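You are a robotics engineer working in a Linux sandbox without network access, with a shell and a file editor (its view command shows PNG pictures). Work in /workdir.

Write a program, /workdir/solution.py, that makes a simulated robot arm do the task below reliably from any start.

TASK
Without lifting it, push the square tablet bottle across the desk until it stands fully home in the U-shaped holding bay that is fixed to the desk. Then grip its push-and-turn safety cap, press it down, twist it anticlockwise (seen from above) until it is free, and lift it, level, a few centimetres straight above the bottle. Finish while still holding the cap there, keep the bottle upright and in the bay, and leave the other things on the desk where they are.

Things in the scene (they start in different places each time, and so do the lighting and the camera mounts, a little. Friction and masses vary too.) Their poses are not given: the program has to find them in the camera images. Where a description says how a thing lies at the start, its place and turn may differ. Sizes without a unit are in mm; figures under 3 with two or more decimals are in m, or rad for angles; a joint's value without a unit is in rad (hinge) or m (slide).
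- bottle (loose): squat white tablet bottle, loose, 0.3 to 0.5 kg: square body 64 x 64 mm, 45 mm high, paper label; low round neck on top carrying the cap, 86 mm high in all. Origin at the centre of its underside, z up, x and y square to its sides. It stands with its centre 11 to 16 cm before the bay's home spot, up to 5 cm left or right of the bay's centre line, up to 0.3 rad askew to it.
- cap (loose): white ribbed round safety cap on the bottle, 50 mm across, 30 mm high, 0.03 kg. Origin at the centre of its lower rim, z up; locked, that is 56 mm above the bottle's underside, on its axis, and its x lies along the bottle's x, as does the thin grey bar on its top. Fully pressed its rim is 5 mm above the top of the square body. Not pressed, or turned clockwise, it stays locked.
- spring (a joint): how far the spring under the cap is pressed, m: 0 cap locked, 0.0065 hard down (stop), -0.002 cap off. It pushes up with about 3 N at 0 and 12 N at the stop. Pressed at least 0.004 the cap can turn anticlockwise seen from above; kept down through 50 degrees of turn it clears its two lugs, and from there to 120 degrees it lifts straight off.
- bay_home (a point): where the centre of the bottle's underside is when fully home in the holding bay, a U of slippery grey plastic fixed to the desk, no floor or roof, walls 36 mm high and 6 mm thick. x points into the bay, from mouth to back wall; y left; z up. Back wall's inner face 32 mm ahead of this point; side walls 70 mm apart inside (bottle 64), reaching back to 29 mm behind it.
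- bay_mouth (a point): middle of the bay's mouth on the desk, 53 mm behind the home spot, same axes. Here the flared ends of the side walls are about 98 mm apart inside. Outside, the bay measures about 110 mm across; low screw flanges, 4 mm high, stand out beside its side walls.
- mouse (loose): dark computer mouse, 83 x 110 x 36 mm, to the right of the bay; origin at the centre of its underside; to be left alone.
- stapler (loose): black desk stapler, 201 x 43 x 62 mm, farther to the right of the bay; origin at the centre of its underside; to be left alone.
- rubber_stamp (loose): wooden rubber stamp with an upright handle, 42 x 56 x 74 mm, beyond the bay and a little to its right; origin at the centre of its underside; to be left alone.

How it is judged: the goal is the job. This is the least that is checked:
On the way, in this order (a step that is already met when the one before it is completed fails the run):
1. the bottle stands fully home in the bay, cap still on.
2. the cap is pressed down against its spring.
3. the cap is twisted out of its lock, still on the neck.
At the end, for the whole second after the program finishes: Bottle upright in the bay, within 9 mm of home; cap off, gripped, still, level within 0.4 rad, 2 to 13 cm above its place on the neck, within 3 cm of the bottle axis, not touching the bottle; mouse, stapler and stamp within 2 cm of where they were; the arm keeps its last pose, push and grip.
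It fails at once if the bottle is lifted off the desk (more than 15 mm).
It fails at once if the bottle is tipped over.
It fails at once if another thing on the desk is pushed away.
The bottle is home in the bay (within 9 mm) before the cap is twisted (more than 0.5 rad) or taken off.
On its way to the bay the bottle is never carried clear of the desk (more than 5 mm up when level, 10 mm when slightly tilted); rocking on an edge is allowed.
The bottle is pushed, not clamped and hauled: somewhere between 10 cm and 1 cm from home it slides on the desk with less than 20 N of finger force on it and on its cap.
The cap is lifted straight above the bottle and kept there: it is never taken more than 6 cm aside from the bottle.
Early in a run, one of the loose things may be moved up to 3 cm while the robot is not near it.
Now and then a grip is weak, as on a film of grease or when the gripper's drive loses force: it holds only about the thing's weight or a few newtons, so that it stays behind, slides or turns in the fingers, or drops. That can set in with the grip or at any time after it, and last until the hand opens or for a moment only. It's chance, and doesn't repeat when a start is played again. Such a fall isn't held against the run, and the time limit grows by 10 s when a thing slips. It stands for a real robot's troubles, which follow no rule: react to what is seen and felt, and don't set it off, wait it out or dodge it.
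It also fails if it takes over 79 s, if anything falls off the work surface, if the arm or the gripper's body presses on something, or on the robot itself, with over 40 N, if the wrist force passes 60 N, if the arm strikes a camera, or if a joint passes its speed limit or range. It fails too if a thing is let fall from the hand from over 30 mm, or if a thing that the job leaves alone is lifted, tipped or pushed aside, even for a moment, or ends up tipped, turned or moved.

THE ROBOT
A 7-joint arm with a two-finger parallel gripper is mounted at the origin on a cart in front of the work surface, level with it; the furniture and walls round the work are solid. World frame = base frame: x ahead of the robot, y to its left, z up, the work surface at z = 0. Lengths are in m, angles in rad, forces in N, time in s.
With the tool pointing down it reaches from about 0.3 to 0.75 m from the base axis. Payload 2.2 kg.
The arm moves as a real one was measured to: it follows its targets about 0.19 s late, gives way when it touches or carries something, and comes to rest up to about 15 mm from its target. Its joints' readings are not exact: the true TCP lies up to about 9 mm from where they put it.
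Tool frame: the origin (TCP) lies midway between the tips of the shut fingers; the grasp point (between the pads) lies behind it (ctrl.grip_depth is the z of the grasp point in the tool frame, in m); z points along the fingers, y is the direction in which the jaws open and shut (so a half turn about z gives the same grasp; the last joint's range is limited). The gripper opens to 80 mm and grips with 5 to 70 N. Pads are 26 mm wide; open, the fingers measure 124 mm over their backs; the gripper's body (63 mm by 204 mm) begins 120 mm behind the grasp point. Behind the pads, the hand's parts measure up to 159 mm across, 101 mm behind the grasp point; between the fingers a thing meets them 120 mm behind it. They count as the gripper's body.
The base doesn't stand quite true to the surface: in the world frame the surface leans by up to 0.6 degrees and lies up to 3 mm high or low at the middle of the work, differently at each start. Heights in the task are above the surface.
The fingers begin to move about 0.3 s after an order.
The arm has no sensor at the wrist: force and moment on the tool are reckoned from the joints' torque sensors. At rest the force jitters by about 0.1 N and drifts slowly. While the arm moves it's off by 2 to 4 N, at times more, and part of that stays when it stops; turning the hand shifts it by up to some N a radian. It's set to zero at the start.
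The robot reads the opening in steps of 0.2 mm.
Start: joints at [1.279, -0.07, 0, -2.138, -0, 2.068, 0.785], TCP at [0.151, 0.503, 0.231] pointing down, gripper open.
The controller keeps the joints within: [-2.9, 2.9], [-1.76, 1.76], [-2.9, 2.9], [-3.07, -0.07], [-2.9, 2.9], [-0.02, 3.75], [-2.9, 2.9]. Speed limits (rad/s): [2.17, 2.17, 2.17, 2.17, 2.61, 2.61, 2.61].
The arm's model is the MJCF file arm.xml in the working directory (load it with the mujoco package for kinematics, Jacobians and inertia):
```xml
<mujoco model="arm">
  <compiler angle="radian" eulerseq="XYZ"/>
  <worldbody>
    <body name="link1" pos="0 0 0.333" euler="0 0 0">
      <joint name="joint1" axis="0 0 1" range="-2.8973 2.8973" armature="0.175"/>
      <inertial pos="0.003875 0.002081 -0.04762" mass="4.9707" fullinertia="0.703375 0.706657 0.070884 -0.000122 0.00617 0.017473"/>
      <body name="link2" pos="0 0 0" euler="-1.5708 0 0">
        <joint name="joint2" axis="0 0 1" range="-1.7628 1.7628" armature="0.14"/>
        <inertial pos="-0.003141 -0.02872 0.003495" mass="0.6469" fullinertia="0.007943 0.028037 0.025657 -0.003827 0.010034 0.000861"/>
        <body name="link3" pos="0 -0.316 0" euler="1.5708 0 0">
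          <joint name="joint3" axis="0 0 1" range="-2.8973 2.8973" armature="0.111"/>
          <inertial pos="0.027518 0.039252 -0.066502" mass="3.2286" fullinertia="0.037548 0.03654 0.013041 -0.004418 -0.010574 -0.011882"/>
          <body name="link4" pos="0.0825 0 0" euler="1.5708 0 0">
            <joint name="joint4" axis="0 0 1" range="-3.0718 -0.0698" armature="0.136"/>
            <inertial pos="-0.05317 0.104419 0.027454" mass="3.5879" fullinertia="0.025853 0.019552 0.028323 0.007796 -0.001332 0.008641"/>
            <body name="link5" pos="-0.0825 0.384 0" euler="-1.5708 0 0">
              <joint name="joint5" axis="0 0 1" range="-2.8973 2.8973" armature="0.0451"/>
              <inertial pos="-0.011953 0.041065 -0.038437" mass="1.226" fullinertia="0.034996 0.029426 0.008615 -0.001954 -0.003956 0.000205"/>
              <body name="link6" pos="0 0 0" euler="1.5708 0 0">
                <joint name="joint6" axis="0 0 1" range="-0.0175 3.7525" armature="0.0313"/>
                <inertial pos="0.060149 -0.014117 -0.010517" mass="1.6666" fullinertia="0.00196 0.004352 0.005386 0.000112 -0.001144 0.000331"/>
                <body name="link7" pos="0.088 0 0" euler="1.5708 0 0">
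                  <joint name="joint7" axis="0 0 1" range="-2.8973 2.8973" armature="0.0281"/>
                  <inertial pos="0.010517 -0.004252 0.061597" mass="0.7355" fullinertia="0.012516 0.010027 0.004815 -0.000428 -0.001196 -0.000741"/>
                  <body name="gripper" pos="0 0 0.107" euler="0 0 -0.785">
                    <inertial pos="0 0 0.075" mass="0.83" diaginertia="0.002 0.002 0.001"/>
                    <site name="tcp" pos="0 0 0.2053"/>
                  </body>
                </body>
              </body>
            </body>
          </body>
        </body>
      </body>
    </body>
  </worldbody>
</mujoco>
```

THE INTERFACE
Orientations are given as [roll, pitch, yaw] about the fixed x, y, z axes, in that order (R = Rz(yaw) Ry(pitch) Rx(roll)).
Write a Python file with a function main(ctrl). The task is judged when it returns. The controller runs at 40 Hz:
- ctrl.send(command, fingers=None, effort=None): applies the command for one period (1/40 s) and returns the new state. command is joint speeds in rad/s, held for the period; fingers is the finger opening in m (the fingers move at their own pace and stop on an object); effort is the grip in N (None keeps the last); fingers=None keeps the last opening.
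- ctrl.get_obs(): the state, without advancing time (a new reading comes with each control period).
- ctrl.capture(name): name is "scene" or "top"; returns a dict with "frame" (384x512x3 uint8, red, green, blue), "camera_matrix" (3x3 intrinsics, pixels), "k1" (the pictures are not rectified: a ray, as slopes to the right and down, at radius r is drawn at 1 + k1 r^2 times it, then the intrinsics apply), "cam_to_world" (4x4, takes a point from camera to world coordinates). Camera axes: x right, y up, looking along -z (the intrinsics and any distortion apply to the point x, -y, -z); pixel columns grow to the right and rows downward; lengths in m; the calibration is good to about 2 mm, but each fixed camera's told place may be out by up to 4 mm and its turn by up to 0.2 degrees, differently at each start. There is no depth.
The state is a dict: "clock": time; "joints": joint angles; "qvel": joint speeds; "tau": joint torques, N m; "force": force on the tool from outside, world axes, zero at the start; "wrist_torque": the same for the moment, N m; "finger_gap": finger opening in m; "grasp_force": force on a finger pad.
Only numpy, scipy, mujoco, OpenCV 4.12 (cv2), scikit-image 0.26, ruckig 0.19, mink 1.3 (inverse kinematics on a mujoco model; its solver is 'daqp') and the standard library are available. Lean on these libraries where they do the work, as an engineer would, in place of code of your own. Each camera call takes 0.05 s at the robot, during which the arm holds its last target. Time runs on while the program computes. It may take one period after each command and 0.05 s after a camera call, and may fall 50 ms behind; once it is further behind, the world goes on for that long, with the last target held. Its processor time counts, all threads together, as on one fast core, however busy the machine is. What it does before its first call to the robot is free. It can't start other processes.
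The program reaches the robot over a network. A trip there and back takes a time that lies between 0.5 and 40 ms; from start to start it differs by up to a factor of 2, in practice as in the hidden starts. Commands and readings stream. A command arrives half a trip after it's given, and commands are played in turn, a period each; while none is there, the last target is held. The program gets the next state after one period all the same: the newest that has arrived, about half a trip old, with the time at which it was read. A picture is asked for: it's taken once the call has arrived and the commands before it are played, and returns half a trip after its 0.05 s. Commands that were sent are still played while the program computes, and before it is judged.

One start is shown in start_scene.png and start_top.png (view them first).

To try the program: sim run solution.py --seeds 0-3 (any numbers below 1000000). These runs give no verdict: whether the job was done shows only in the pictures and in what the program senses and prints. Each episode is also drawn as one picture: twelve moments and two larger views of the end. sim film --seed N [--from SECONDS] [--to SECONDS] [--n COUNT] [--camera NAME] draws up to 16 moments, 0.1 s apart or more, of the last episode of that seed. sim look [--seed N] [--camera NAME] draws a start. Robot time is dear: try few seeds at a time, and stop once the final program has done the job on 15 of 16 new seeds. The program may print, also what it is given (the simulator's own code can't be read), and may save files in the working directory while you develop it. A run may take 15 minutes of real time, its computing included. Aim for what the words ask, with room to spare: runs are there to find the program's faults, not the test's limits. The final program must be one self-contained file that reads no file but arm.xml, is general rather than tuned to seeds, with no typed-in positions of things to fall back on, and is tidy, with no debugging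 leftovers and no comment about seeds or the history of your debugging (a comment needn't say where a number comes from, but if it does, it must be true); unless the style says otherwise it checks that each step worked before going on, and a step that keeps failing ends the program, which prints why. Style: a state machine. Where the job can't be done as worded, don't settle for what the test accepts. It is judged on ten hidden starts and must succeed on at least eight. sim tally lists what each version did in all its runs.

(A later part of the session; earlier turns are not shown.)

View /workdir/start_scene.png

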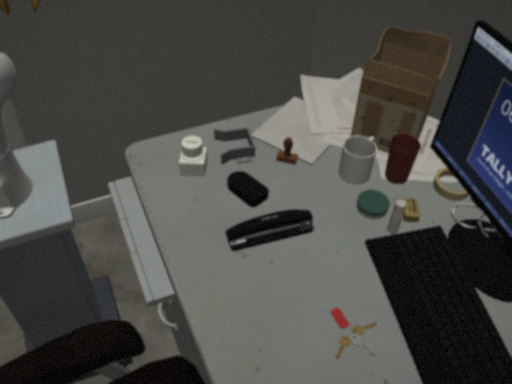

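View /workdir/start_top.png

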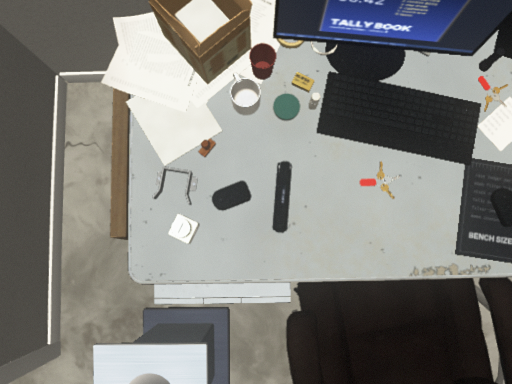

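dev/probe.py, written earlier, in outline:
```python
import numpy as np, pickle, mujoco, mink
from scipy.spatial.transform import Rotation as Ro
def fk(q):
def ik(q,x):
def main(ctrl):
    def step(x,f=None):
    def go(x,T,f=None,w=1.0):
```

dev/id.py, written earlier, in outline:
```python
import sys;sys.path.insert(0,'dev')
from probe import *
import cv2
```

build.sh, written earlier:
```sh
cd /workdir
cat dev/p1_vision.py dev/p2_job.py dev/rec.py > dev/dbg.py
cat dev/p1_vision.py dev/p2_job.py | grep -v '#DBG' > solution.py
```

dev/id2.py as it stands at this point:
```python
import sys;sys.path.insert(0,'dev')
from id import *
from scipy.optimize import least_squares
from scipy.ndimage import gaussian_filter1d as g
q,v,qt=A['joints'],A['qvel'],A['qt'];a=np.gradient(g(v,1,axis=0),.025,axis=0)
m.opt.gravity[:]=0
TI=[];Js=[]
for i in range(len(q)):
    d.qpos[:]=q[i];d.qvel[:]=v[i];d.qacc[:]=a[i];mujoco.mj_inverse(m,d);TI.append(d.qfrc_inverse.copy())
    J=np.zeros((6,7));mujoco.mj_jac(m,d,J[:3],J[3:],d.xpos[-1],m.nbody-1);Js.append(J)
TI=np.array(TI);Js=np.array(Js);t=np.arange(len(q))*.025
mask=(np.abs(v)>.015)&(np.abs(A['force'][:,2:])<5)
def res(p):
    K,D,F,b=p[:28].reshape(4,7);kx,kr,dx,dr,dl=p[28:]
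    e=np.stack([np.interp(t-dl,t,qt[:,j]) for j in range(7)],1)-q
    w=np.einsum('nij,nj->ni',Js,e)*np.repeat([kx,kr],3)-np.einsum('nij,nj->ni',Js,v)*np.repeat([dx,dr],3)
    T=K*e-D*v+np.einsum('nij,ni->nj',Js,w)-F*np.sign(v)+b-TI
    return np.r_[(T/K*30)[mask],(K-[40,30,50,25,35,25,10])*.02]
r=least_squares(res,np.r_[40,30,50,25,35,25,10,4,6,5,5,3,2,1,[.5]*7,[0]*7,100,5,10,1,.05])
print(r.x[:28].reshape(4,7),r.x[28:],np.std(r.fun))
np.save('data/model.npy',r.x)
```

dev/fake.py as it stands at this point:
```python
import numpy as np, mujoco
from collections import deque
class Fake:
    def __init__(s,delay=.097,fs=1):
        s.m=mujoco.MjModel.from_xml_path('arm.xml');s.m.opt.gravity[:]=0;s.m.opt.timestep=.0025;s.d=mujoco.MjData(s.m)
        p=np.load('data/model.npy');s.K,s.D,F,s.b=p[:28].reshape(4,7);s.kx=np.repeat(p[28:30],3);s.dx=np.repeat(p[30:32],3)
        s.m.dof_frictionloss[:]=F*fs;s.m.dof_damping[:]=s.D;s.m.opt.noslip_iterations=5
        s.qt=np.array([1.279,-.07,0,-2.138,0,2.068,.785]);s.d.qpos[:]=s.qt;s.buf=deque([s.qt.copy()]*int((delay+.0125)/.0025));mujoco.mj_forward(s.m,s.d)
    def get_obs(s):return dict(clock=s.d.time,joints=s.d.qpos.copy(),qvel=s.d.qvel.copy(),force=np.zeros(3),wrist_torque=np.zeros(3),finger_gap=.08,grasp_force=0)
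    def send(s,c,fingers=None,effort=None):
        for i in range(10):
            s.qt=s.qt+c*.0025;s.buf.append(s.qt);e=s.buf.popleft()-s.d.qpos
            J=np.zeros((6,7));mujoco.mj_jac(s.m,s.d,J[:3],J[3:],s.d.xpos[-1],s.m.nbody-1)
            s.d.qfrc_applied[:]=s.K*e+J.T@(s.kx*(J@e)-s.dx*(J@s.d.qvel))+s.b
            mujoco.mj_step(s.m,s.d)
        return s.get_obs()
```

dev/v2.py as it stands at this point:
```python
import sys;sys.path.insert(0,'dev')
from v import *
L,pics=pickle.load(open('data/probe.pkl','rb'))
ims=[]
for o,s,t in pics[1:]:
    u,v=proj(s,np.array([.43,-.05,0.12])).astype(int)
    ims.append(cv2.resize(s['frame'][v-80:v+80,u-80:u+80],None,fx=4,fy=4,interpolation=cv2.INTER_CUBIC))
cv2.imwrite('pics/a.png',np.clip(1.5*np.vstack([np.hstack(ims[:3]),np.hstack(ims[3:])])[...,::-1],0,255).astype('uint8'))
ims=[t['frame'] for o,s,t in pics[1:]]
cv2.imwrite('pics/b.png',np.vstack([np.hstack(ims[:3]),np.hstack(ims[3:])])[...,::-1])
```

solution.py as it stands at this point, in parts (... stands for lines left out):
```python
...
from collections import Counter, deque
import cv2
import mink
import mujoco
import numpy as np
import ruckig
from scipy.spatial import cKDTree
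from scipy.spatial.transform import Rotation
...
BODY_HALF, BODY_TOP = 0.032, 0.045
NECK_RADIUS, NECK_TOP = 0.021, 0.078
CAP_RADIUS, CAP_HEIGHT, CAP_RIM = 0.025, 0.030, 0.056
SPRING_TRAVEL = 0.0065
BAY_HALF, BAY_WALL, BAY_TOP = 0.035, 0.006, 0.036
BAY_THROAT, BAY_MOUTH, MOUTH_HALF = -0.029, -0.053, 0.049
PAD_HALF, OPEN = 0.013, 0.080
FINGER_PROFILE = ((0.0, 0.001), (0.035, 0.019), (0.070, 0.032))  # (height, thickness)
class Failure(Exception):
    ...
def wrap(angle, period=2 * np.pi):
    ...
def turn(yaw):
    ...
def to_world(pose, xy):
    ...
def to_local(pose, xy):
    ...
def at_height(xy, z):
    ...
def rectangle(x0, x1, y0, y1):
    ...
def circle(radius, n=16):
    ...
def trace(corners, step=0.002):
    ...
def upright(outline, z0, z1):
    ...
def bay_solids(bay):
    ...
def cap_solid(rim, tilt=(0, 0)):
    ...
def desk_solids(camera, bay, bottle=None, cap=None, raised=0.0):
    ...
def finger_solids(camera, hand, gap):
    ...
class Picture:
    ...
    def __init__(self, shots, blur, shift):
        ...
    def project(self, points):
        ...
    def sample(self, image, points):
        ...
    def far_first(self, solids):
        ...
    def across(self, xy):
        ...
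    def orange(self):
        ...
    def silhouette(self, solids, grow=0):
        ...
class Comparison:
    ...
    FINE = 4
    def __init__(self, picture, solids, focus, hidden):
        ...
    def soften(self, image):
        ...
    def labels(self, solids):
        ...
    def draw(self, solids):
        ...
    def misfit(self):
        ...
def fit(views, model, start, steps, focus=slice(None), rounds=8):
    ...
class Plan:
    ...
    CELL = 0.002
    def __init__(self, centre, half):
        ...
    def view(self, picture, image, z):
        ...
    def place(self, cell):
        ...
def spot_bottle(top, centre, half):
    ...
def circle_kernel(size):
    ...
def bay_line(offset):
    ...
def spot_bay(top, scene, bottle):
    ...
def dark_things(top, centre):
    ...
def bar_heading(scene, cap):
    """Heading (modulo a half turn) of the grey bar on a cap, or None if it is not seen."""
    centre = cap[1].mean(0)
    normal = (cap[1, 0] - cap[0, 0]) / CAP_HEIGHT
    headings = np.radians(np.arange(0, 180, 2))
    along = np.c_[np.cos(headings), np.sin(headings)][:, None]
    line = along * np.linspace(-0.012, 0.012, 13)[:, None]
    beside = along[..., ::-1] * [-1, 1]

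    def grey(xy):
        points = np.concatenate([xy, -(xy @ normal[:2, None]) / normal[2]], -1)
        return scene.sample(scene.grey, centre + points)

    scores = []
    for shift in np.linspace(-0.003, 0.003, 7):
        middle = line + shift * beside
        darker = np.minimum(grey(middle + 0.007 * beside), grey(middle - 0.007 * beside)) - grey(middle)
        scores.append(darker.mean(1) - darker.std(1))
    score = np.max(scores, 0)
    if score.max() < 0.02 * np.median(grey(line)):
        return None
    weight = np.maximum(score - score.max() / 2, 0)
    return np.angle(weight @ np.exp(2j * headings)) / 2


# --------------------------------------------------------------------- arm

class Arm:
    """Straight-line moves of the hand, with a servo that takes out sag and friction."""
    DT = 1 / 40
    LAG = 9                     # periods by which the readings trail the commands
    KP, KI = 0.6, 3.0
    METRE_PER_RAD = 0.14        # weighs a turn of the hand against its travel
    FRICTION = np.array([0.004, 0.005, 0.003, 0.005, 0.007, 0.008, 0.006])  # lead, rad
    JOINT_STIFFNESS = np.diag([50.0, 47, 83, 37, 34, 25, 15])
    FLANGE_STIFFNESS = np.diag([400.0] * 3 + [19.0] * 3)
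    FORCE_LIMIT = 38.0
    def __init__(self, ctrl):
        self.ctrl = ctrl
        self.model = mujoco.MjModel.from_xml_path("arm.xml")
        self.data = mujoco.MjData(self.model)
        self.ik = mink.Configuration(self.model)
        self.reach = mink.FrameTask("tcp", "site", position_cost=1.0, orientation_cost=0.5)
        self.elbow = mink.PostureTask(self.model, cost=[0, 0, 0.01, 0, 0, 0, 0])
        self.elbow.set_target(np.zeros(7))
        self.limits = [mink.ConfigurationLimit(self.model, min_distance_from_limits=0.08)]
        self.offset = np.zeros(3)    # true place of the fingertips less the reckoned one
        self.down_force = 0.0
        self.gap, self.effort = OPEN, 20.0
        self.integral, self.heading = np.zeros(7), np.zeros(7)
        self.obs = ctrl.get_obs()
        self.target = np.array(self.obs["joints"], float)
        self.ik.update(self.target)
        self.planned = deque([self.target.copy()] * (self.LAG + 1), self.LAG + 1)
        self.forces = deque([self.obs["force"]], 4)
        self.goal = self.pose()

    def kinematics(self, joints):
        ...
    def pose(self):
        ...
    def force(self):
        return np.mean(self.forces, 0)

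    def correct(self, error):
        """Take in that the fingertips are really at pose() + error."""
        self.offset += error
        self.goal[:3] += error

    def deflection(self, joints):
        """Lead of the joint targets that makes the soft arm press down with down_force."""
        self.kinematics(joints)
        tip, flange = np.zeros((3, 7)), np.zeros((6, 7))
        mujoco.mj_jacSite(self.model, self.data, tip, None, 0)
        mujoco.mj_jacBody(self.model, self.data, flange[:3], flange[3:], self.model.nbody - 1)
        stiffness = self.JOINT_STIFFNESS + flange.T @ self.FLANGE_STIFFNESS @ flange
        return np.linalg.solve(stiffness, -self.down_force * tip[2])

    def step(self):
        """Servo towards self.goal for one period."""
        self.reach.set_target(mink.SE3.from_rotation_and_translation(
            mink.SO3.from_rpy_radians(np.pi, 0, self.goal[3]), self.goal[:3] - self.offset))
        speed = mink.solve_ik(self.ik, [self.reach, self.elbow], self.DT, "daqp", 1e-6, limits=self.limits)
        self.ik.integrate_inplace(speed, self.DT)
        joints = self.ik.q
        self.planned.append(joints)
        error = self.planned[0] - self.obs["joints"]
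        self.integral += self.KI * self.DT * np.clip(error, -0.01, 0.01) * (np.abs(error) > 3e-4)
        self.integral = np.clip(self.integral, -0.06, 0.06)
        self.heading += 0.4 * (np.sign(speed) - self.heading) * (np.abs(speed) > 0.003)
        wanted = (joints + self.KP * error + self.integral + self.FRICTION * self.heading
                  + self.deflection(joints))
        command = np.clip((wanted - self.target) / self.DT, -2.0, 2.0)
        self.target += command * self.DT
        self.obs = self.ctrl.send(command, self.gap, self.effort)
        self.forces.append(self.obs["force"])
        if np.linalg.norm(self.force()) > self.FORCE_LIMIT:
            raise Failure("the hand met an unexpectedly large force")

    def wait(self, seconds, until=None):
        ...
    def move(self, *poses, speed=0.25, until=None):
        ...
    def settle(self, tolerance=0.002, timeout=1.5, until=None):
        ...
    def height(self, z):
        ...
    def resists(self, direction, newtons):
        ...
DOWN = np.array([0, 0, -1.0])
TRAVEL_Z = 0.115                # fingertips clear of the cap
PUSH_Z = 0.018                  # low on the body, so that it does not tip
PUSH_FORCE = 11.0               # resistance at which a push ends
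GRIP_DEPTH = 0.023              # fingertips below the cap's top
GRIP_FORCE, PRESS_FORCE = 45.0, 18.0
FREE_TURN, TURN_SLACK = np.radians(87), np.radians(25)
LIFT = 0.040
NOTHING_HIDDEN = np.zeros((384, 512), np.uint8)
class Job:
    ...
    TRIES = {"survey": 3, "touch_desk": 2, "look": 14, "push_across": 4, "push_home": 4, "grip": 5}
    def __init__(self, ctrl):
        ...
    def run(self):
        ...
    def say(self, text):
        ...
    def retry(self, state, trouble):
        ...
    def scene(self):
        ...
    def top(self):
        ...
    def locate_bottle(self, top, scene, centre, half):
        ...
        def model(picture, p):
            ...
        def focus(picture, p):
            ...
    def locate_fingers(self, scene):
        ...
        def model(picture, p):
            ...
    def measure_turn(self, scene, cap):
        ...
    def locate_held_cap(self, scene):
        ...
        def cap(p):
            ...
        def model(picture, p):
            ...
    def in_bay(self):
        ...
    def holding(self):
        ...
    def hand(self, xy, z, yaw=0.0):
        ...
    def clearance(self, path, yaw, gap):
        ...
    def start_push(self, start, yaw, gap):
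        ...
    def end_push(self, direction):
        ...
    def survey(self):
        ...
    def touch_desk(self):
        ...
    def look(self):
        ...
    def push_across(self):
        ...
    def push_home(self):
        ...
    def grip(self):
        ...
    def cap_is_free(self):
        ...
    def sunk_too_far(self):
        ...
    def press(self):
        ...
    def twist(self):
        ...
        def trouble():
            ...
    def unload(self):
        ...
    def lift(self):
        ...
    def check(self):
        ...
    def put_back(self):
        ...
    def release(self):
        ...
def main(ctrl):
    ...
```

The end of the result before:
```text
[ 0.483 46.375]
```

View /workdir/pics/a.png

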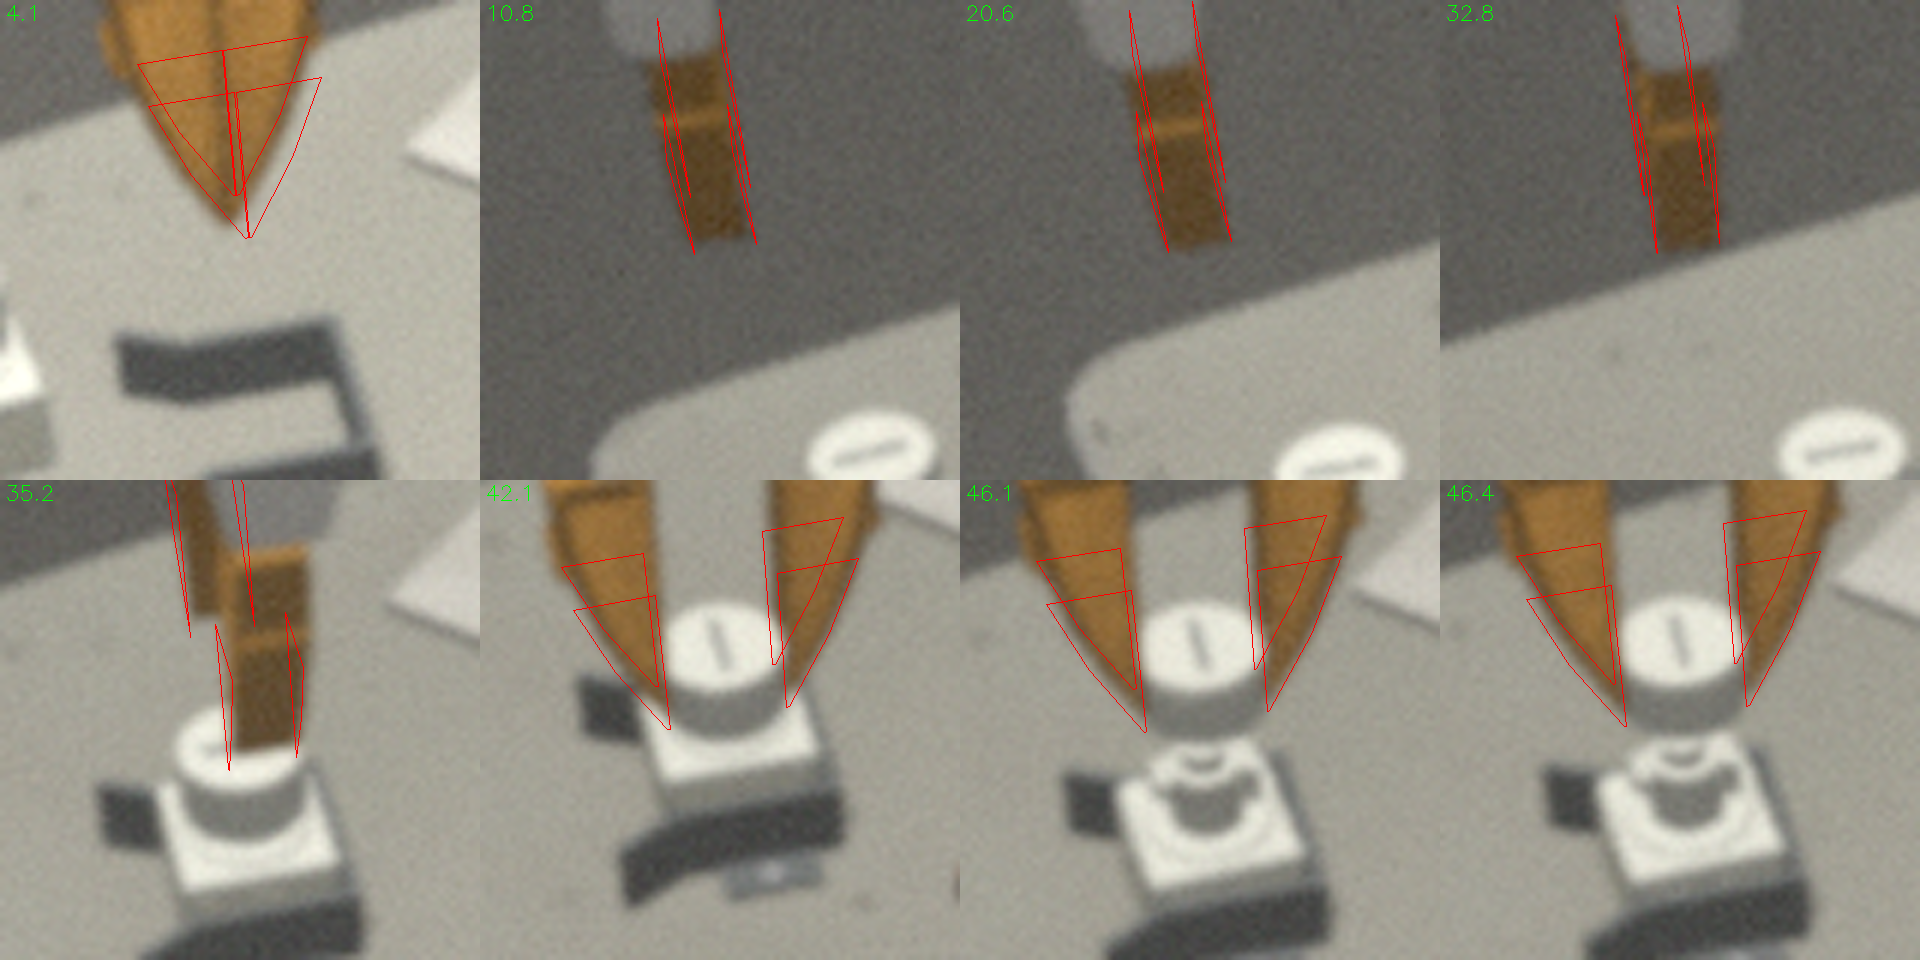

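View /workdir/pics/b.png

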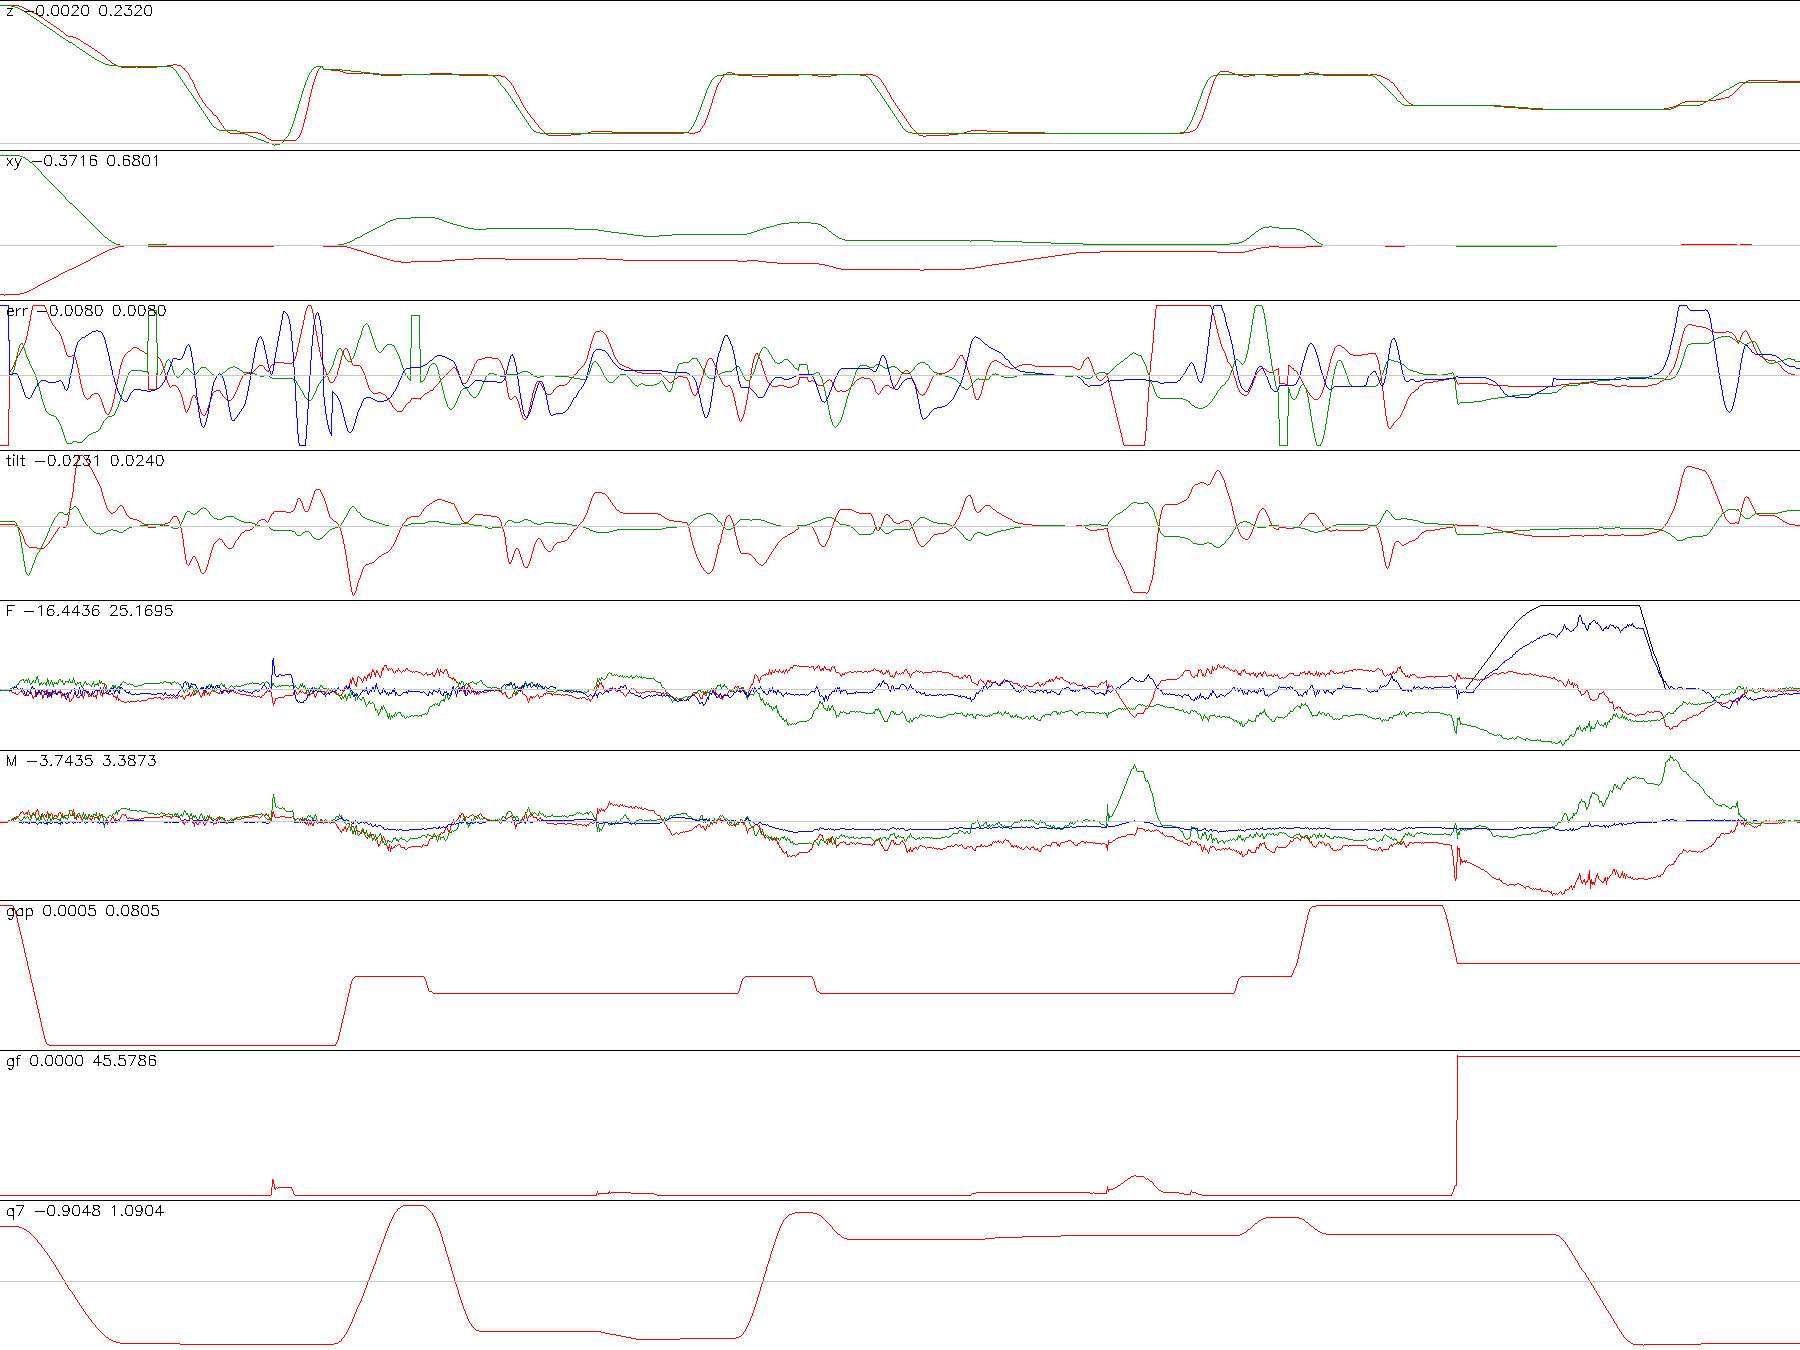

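```bash
cd /workdir; cat > dev/id3.py <<'E'
import sys;sys.path.insert(0,'dev')
from probe import *
from id import plot
from scipy.optimize import least_squares
from scipy.ndimage import gaussian_filter1d as g
np.set_printoptions(precision=3,suppress=True,linewidth=170)
m.opt.gravity[:]=0
for name in sys.argv[1:]:
    L,P=pickle.load(open(f'data/r_{name}.pkl','rb'));A={k:np.array([l[k] for l in L]) for k in L[0]}
    q,v=A['joints'],A['qvel'];qt=P[0][2]['joints']+np.cumsum(A['cmd'],0)/40;a=np.gradient(g(v,1,axis=0),.025,axis=0)
    TI=[];Js=[]
    for i in range(len(q)):
        d.qpos[:]=q[i];d.qvel[:]=v[i];d.qacc[:]=a[i];mujoco.mj_inverse(m,d);TI.append(d.qfrc_inverse.copy())
        J=np.zeros((6,7));mujoco.mj_jac(m,d,J[:3],J[3:],d.xpos[-1],m.nbody-1);Js.append(J)
    TI=np.array(TI);Js=np.array(Js);t=np.arange(len(q))*.025
    mask=(np.abs(v)>.012)&(A['grasp_force'][:,None]<.05)&(t[:,None]>2)
    def tq(p):
        K,D,F,b=p[:28].reshape(4,7);kx,kr,dx,dr,dl,lag=p[28:]
        e=np.stack([np.interp(t-dl,t,qt[:,j]) for j in range(7)],1)-q
        w=np.einsum('nij,nj->ni',Js,e)*np.repeat([kx,kr],3)-np.einsum('nij,nj->ni',Js,v)*np.repeat([dx,dr],3)
        return K*e-D*v+np.einsum('nij,ni->nj',Js,w)+b-TI*lag
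    def res(p):
        K,D,F,b=p[:28].reshape(4,7)
        return np.r_[((tq(p)-F*np.sign(v))/[50,50,50,40,35,25,15]*30)[mask],(K-[50,47,83,37,34,25,15])*.01,(p[-1]-1)*100]
    r=least_squares(res,np.r_[np.load('data/model.npy'),1],loss='soft_l1',f_scale=.1)
    print(r.x[:28].reshape(4,7),r.x[28:],np.std(r.fun),mask.sum(0));np.save(f'data/model_{name}.npy',r.x[:-1])
T=tq(r.x);plot([(str(j),np.c_[np.clip(T[:,j],-2,2),np.clip(v[:,j]*20,-1,1)]) for j in range(7)],'pics/b.png',H=150)
E
python dev/id3.py 0139 4732
```

View /workdir/pics/b.png

```text
[[  46.381   31.332   51.236   22.995   34.      22.672    7.432]
 [   6.227    7.552    4.488    5.112 -164.526    1.747    0.937]
 [   0.823    0.975    0.569    0.735  -61.391    0.704    0.293]
 [   0.21     0.485    0.132    0.329 -188.91     0.081   -0.013]] [391.423  13.74   35.878   1.78    0.092   1.   ] 0.04618211403558401 [380 645  89 546   0 473 402]
[[ 47.785  30.946  51.307  23.874  34.     23.129   7.573]
 [  6.296   7.456   5.896   5.262 169.947   1.752   0.981]
 [  0.863   1.011   0.536   0.745  44.601   0.733   0.306]
 [  0.231   0.47    0.129   0.335 -41.716   0.081  -0.016]] [393.464  14.789  35.684   1.88    0.084   1.   ] 0.04019511954161689 [406 644 117 561   0 495 415]
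```

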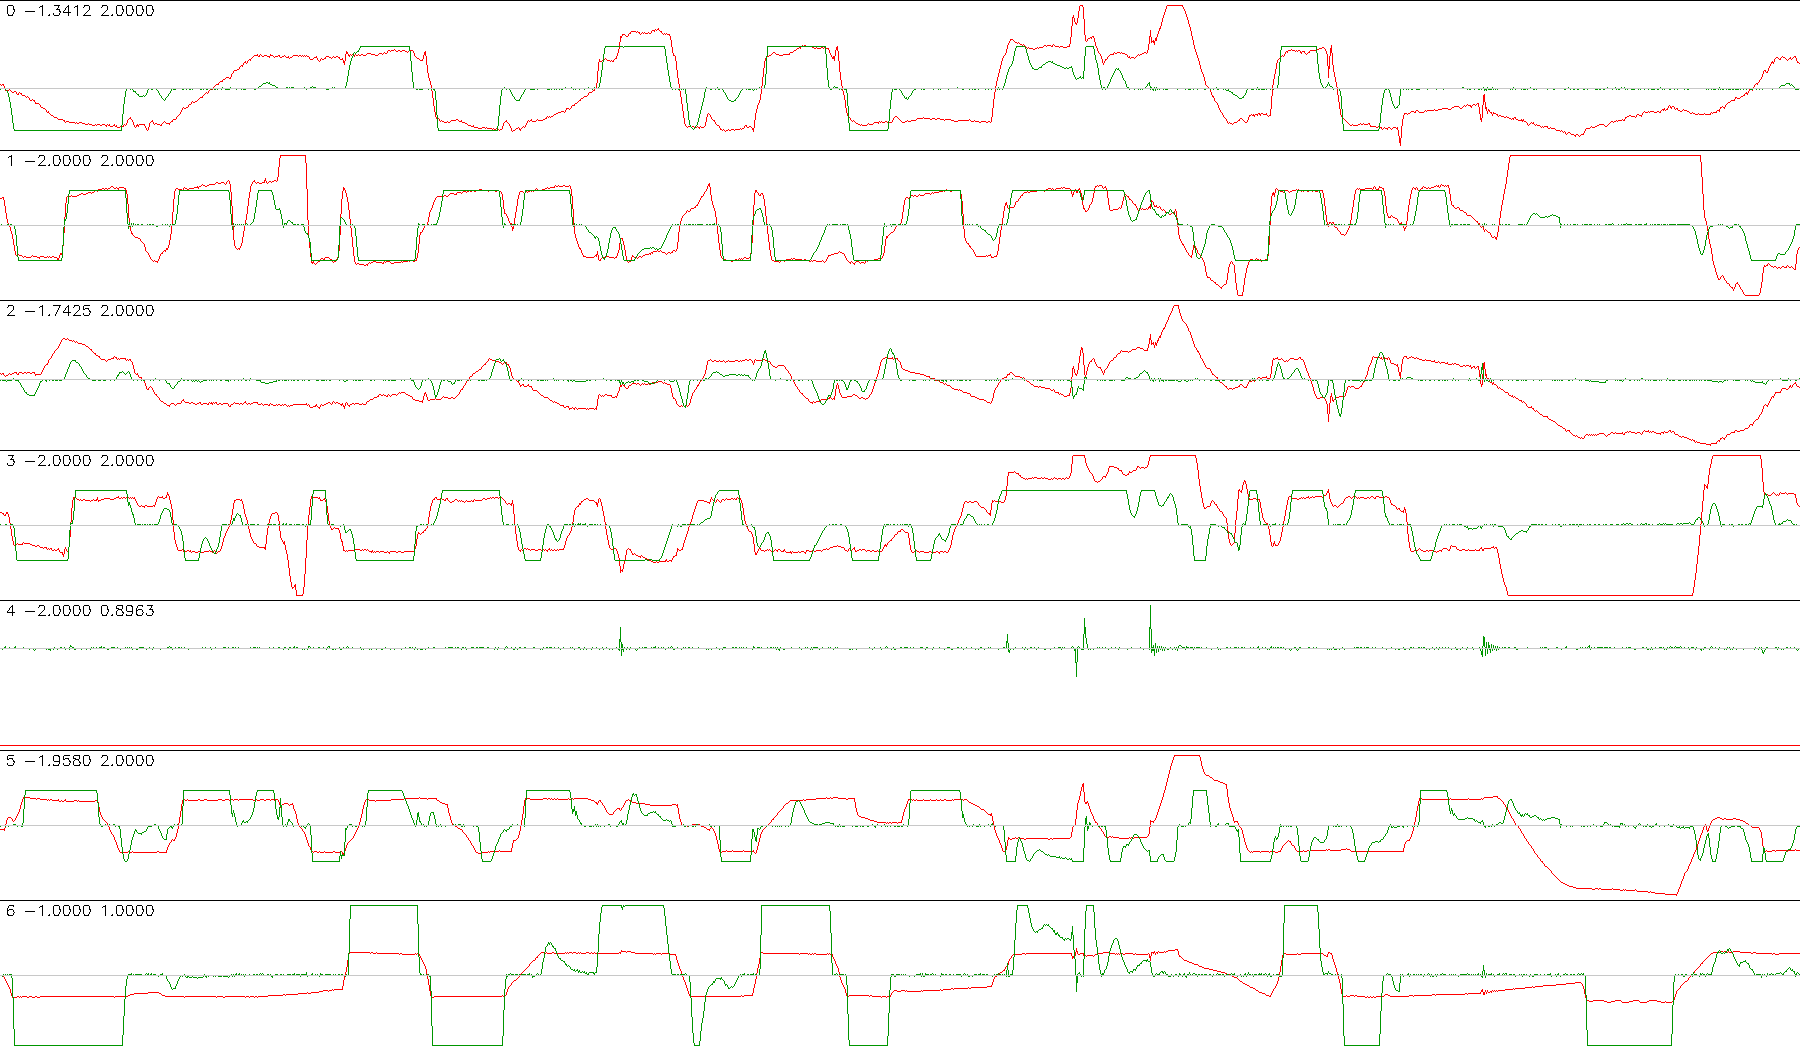

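```bash
cd /workdir; python - <<'E'
import numpy as np
p=np.load('data/model_4732.npy');p[[4,11,18,25]]=[35,3,.85,0];np.save('data/model.npy',p)
s=open('dev/p2_job.py').read()
a=s.index('    LAG = 9');b=s.index('    FORCE_LIMIT')
s=s[:a]+'''    LAG = 4                     # periods by which the readings trail the commands
    KP, KI = 0.4, 2.0
    METRE_PER_RAD = 0.14        # weighs a turn of the hand against its travel
    # The arm as a spring and damper at each joint and at the flange, with dry friction.
    JOINT_STIFFNESS = np.diag([47.0, 31, 51, 24, 35, 23, 8])
    JOINT_DAMPING = np.diag([6.2, 7.5, 5, 5.2, 3, 1.8, 1])
    FLANGE_STIFFNESS = np.diag([395.0] * 3 + [14.5] * 3)
    FLANGE_DAMPING = np.diag([36.0] * 3 + [1.8] * 3)
    FRICTION = 0.9 * np.array([0.85, 1.0, 0.55, 0.74, 0.85, 0.72, 0.3])
    SAG = np.array([0.2, 0.47, 0.13, 0.33, 0, 0.08, 0])
'''+s[b:]
s=s.replace("        self.integral, self.heading = np.zeros(7), np.zeros(7)\n","        self.speed, self.friction, self.bias = np.zeros(7), np.zeros(7), -self.SAG\n")
a=s.index('    def deflection');b=s.index('    def step')
s=s[:a]+'''    def lead(self, joints, speed, error):
        """How far the joint targets must lead for the soft arm to follow and press as planned."""
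        self.kinematics(joints)
        tip, flange, inertial = np.zeros((3, 7)), np.zeros((6, 7)), np.zeros(7)
        mujoco.mj_jacSite(self.model, self.data, tip, None, 0)
        mujoco.mj_jacBody(self.model, self.data, flange[:3], flange[3:], self.model.nbody - 1)
        mujoco.mj_crb(self.model, self.data)
        change = 0.6 * (speed - self.speed)
        mujoco.mj_mulM(self.model, self.data, inertial, change / self.DT)
        self.speed += change
        stiffness = self.JOINT_STIFFNESS + flange.T @ self.FLANGE_STIFFNESS @ flange
        damping = self.JOINT_DAMPING + flange.T @ self.FLANGE_DAMPING @ flange

        # At a resting joint the integral action first takes up the friction, then the bias.
        gain = self.KI * self.DT * stiffness @ (np.clip(error, -0.01, 0.01) * (np.abs(error) > 3e-4))
        moving = np.abs(speed) > 0.004
        resting = np.clip(self.friction + gain, -self.FRICTION, self.FRICTION)
        self.bias = np.clip(self.bias + np.where(moving, gain, self.friction + gain - resting), -5, 5)
        self.friction = np.where(moving, (self.friction + self.FRICTION * np.sign(speed)) / 2, resting)
        torque = inertial + damping @ speed + self.friction + self.bias - self.down_force * tip[2]
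        return self.KP * error + np.linalg.solve(stiffness, torque)

'''+s[b:]
a=s.index('        error = self.planned[0]');b=s.index('        command = np.clip')
s=s[:a]+'''        wanted = joints + self.lead(joints, speed, self.planned[0] - self.obs["joints"])
'''+s[b:]
open('dev/p2_job.py','w').write(s)
E
sh dev/build.sh
cat > dev/tune2.py <<'E'
import sys;sys.path[:0]=['dev','.']
from id import *
from fake import Fake
import solution as S
def run(kp,ki,ff,lag,delay,fs):
    c=Fake(delay,fs);a=S.Arm(c);a.KP=kp;a.KI=ki;a.FRICTION=S.Arm.FRICTION/.9*ff;a.planned=S.deque([a.target.copy()]*(lag+1),lag+1);E=[];X=[a.goal.copy()]*20;R=[];V=[]
    st=a.step
    def step():st();X.append(a.goal.copy());E.append((a.pose()-X[-1-lag])[:3]*1e3);V.append(np.abs(a.obs['qvel']).max())
    a.step=step
    for x1,v in (([.42,-.05,.15,1.2],.35),([.42,-.05,.02,1.2],.12),([.41,-.09,.02,1.2],.04),([.41,-.08,.02,1.2],.08),([.41,-.08,.12,1.2],.25),([.38,.07,.12,-.3],.25),([.38,-.07,.12,-.3],.25),([.38,-.07,.02,-.3],.12),([.52,-.11,.02,-.3],.045),([.52,-.11,.12,-.3],.25),([.55,-.12,.12,-.3],.25),([.55,-.12,.06,-.3],.07),([.55,-.12,.06,1.2],.13),([.55,-.12,.1,1.2],.04)):
        a.move(np.array(x1),speed=v);a.wait(.3);R.append(np.linalg.norm(E[-1]))
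    E=np.array(E)
    print(kp,ki,ff,lag,delay,fs,'rms',np.sqrt((E[130:]**2).mean(0)),'max',np.abs(E[130:]).max(0),'end',np.round(R,1),round(max(V),2))
    return E
o=[]
for a in [(.4,2,.9,4),(.4,2,1,4),(.4,2,.8,4),(.6,2,.9,4),(.4,1,.9,4),(.4,2,.9,3)]:
    for dl in ((.075,1),(.1,1),(.09,1.25),(.09,.75)):o.append((str(a)+str(dl),np.clip(run(*a,*dl),-6,6)))
plot(o[:12],'pics/b.png',H=100)
E
OMP_NUM_THREADS=1 python dev/tune2.py
```

```text
0.4 2 0.9 4 0.075 1 rms [0.723 1.265 1.69 ] max [2.769 6.46  7.129] end [1.4 2.6 0.9 1.7 1.5 0.4 0.7 2.1 1.  1.3 2.3 1.5 0.6 1.2] 1.85
0.4 2 0.9 4 0.1 1 rms [1.304 1.44  2.196] max [3.384 4.295 7.048] end [5.1 5.2 2.6 2.  4.4 3.5 1.5 4.4 2.1 3.4 3.4 2.9 1.4 1.9] 1.88
0.4 2 0.9 4 0.09 1.25 rms [1.041 1.181 1.898] max [2.974 4.245 6.675] end [3.7 4.1 1.5 0.6 3.2 1.6 1.6 3.3 1.7 1.7 2.  2.1 1.  1.6] 1.87
0.4 2 0.9 4 0.09 0.75 rms [1.383 1.432 2.003] max [3.829 5.975 7.121] end [3.2 3.9 2.  1.7 3.  2.7 3.3 3.7 1.7 2.9 3.9 2.8 1.4 1.9] 1.87
0.4 2 1 4 0.075 1 rms [0.778 1.326 1.764] max [3.039 6.644 7.307] end [1.3 2.6 0.9 2.3 1.7 0.5 0.6 2.2 1.  1.4 2.7 1.7 0.7 1.3] 1.85
0.4 2 1 4 0.1 1 rms [1.497 1.468 2.217] max [3.69  4.534 7.023] end [5.5 5.2 2.6 2.1 4.3 3.8 2.2 4.6 2.1 3.8 3.8 3.1 1.6 2. ] 1.88
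0.4 2 1 4 0.09 1.25 rms [0.959 1.242 1.908] max [2.533 3.899 6.783] end [3.7 4.1 1.5 0.6 3.1 1.9 1.7 3.6 1.7 2.1 2.5 2.2 1.  1.5] 1.87
0.4 2 1 4 0.09 0.75 rms [1.598 1.493 2.086] max [4.154 6.19  7.19 ] end [3.5 4.  2.2 1.6 2.8 3.  4.2 3.8 1.7 3.2 4.3 2.9 1.1 2.1] 1.86
0.4 2 0.8 4 0.075 1 rms [0.726 1.195 1.631] max [2.505 6.207 6.824] end [1.4 2.5 0.9 1.2 1.3 0.4 1.  2.  1.  1.1 2.  1.4 0.6 1. ] 1.85
0.4 2 0.8 4 0.1 1 rms [1.209 1.428 2.183] max [3.163 4.37  7.011] end [4.6 5.2 2.5 1.8 4.3 3.3 2.  4.3 2.1 3.  3.  2.8 1.2 1.8] 1.88
0.4 2 0.8 4 0.09 1.25 rms [1.195 1.172 1.918] max [3.456 4.762 6.596] end [3.7 4.1 1.5 0.4 3.3 1.5 1.9 3.3 1.7 1.3 1.6 2.2 1.  1.7] 1.87
0.4 2 0.8 4 0.09 0.75 rms [1.205 1.333 1.924] max [3.519 5.493 6.953] end [3.2 3.9 2.  1.7 2.9 2.5 2.1 3.6 1.7 2.6 3.5 2.6 1.3 1.8] 1.87
0.6 2 0.9 4 0.075 1 rms [0.737 1.256 1.726] max [3.005 6.52  7.518] end [1.1 2.6 0.6 1.9 1.  0.4 0.5 2.3 1.  0.5 2.3 1.6 0.6 1.3] 1.85
0.6 2 0.9 4 0.1 1 rms [1.302 1.414 2.131] max [3.802 4.537 7.55 ] end [4.1 5.3 2.9 1.9 3.4 2.8 1.4 4.5 2.1 2.5 3.9 3.  1.4 2.2] 1.89
0.6 2 0.9 4 0.09 1.25 rms [1.051 1.192 1.875] max [2.861 4.083 7.155] end [3.  4.4 1.7 1.3 2.2 1.2 1.3 3.3 1.6 1.4 2.6 1.9 0.9 1.5] 1.87
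0.6 2 0.9 4 0.09 0.75 rms [1.281 1.384 1.956] max [3.993 5.619 7.478] end [2.5 3.6 1.8 1.4 2.3 2.  2.6 3.6 1.6 2.  3.9 2.8 1.3 2.2] 1.87
0.4 1 0.9 4 0.075 1 rms [0.62  1.136 1.496] max [2.435 5.451 6.3  ] end [1.4 2.5 1.1 0.9 1.1 0.4 0.7 1.8 1.  0.8 1.7 1.4 1.3 1. ] 1.84
0.4 1 0.9 4 0.1 1 rms [0.877 1.385 1.804] max [2.831 4.384 5.139] end [4.5 4.8 2.2 1.5 2.6 1.8 1.  3.7 2.1 2.3 2.8 2.3 1.6 1.4] 1.88
0.4 1 0.9 4 0.09 1.25 rms [0.99  1.336 1.478] max [2.766 4.596 4.66 ] end [3.5 4.  2.1 0.7 1.5 1.5 2.  2.6 1.6 0.8 1.6 1.9 1.4 1.1] 1.86
0.4 1 0.9 4 0.09 0.75 rms [1.1   1.388 1.828] max [3.107 4.402 6.015] end [3.5 4.1 1.7 1.7 2.7 2.  2.5 3.7 1.5 2.4 3.  2.4 1.4 1.9] 1.86
0.4 2 0.9 3 0.075 1 rms [1.211 1.367 2.099] max [3.243 4.068 6.648] end [4.9 5.  2.5 1.6 3.8 3.  1.3 4.5 2.1 3.  3.3 2.9 1.3 1.9] 1.88
0.4 2 0.9 3 0.1 1 rms [1.935 2.26  2.985] max [5.385 8.16  8.312] end [7.4 7.8 4.8 3.4 6.5 5.9 1.8 6.4 3.2 4.3 4.1 4.3 2.1 2.7] 1.92
0.4 2 0.9 3 0.09 1.25 rms [1.516 1.974 2.738] max [4.56  7.786 7.703] end [7.1 6.8 3.5 1.9 5.9 4.1 1.7 5.5 2.7 2.7 2.8 3.5 1.5 2.5] 1.9
0.4 2 0.9 3 0.09 0.75 rms [2.055 1.935 2.395] max [5.106 6.877 7.092] end [7.3 5.7 3.8 3.1 4.6 5.8 4.  5.5 2.7 4.  4.6 4.1 0.4 2.7] 1.89
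```

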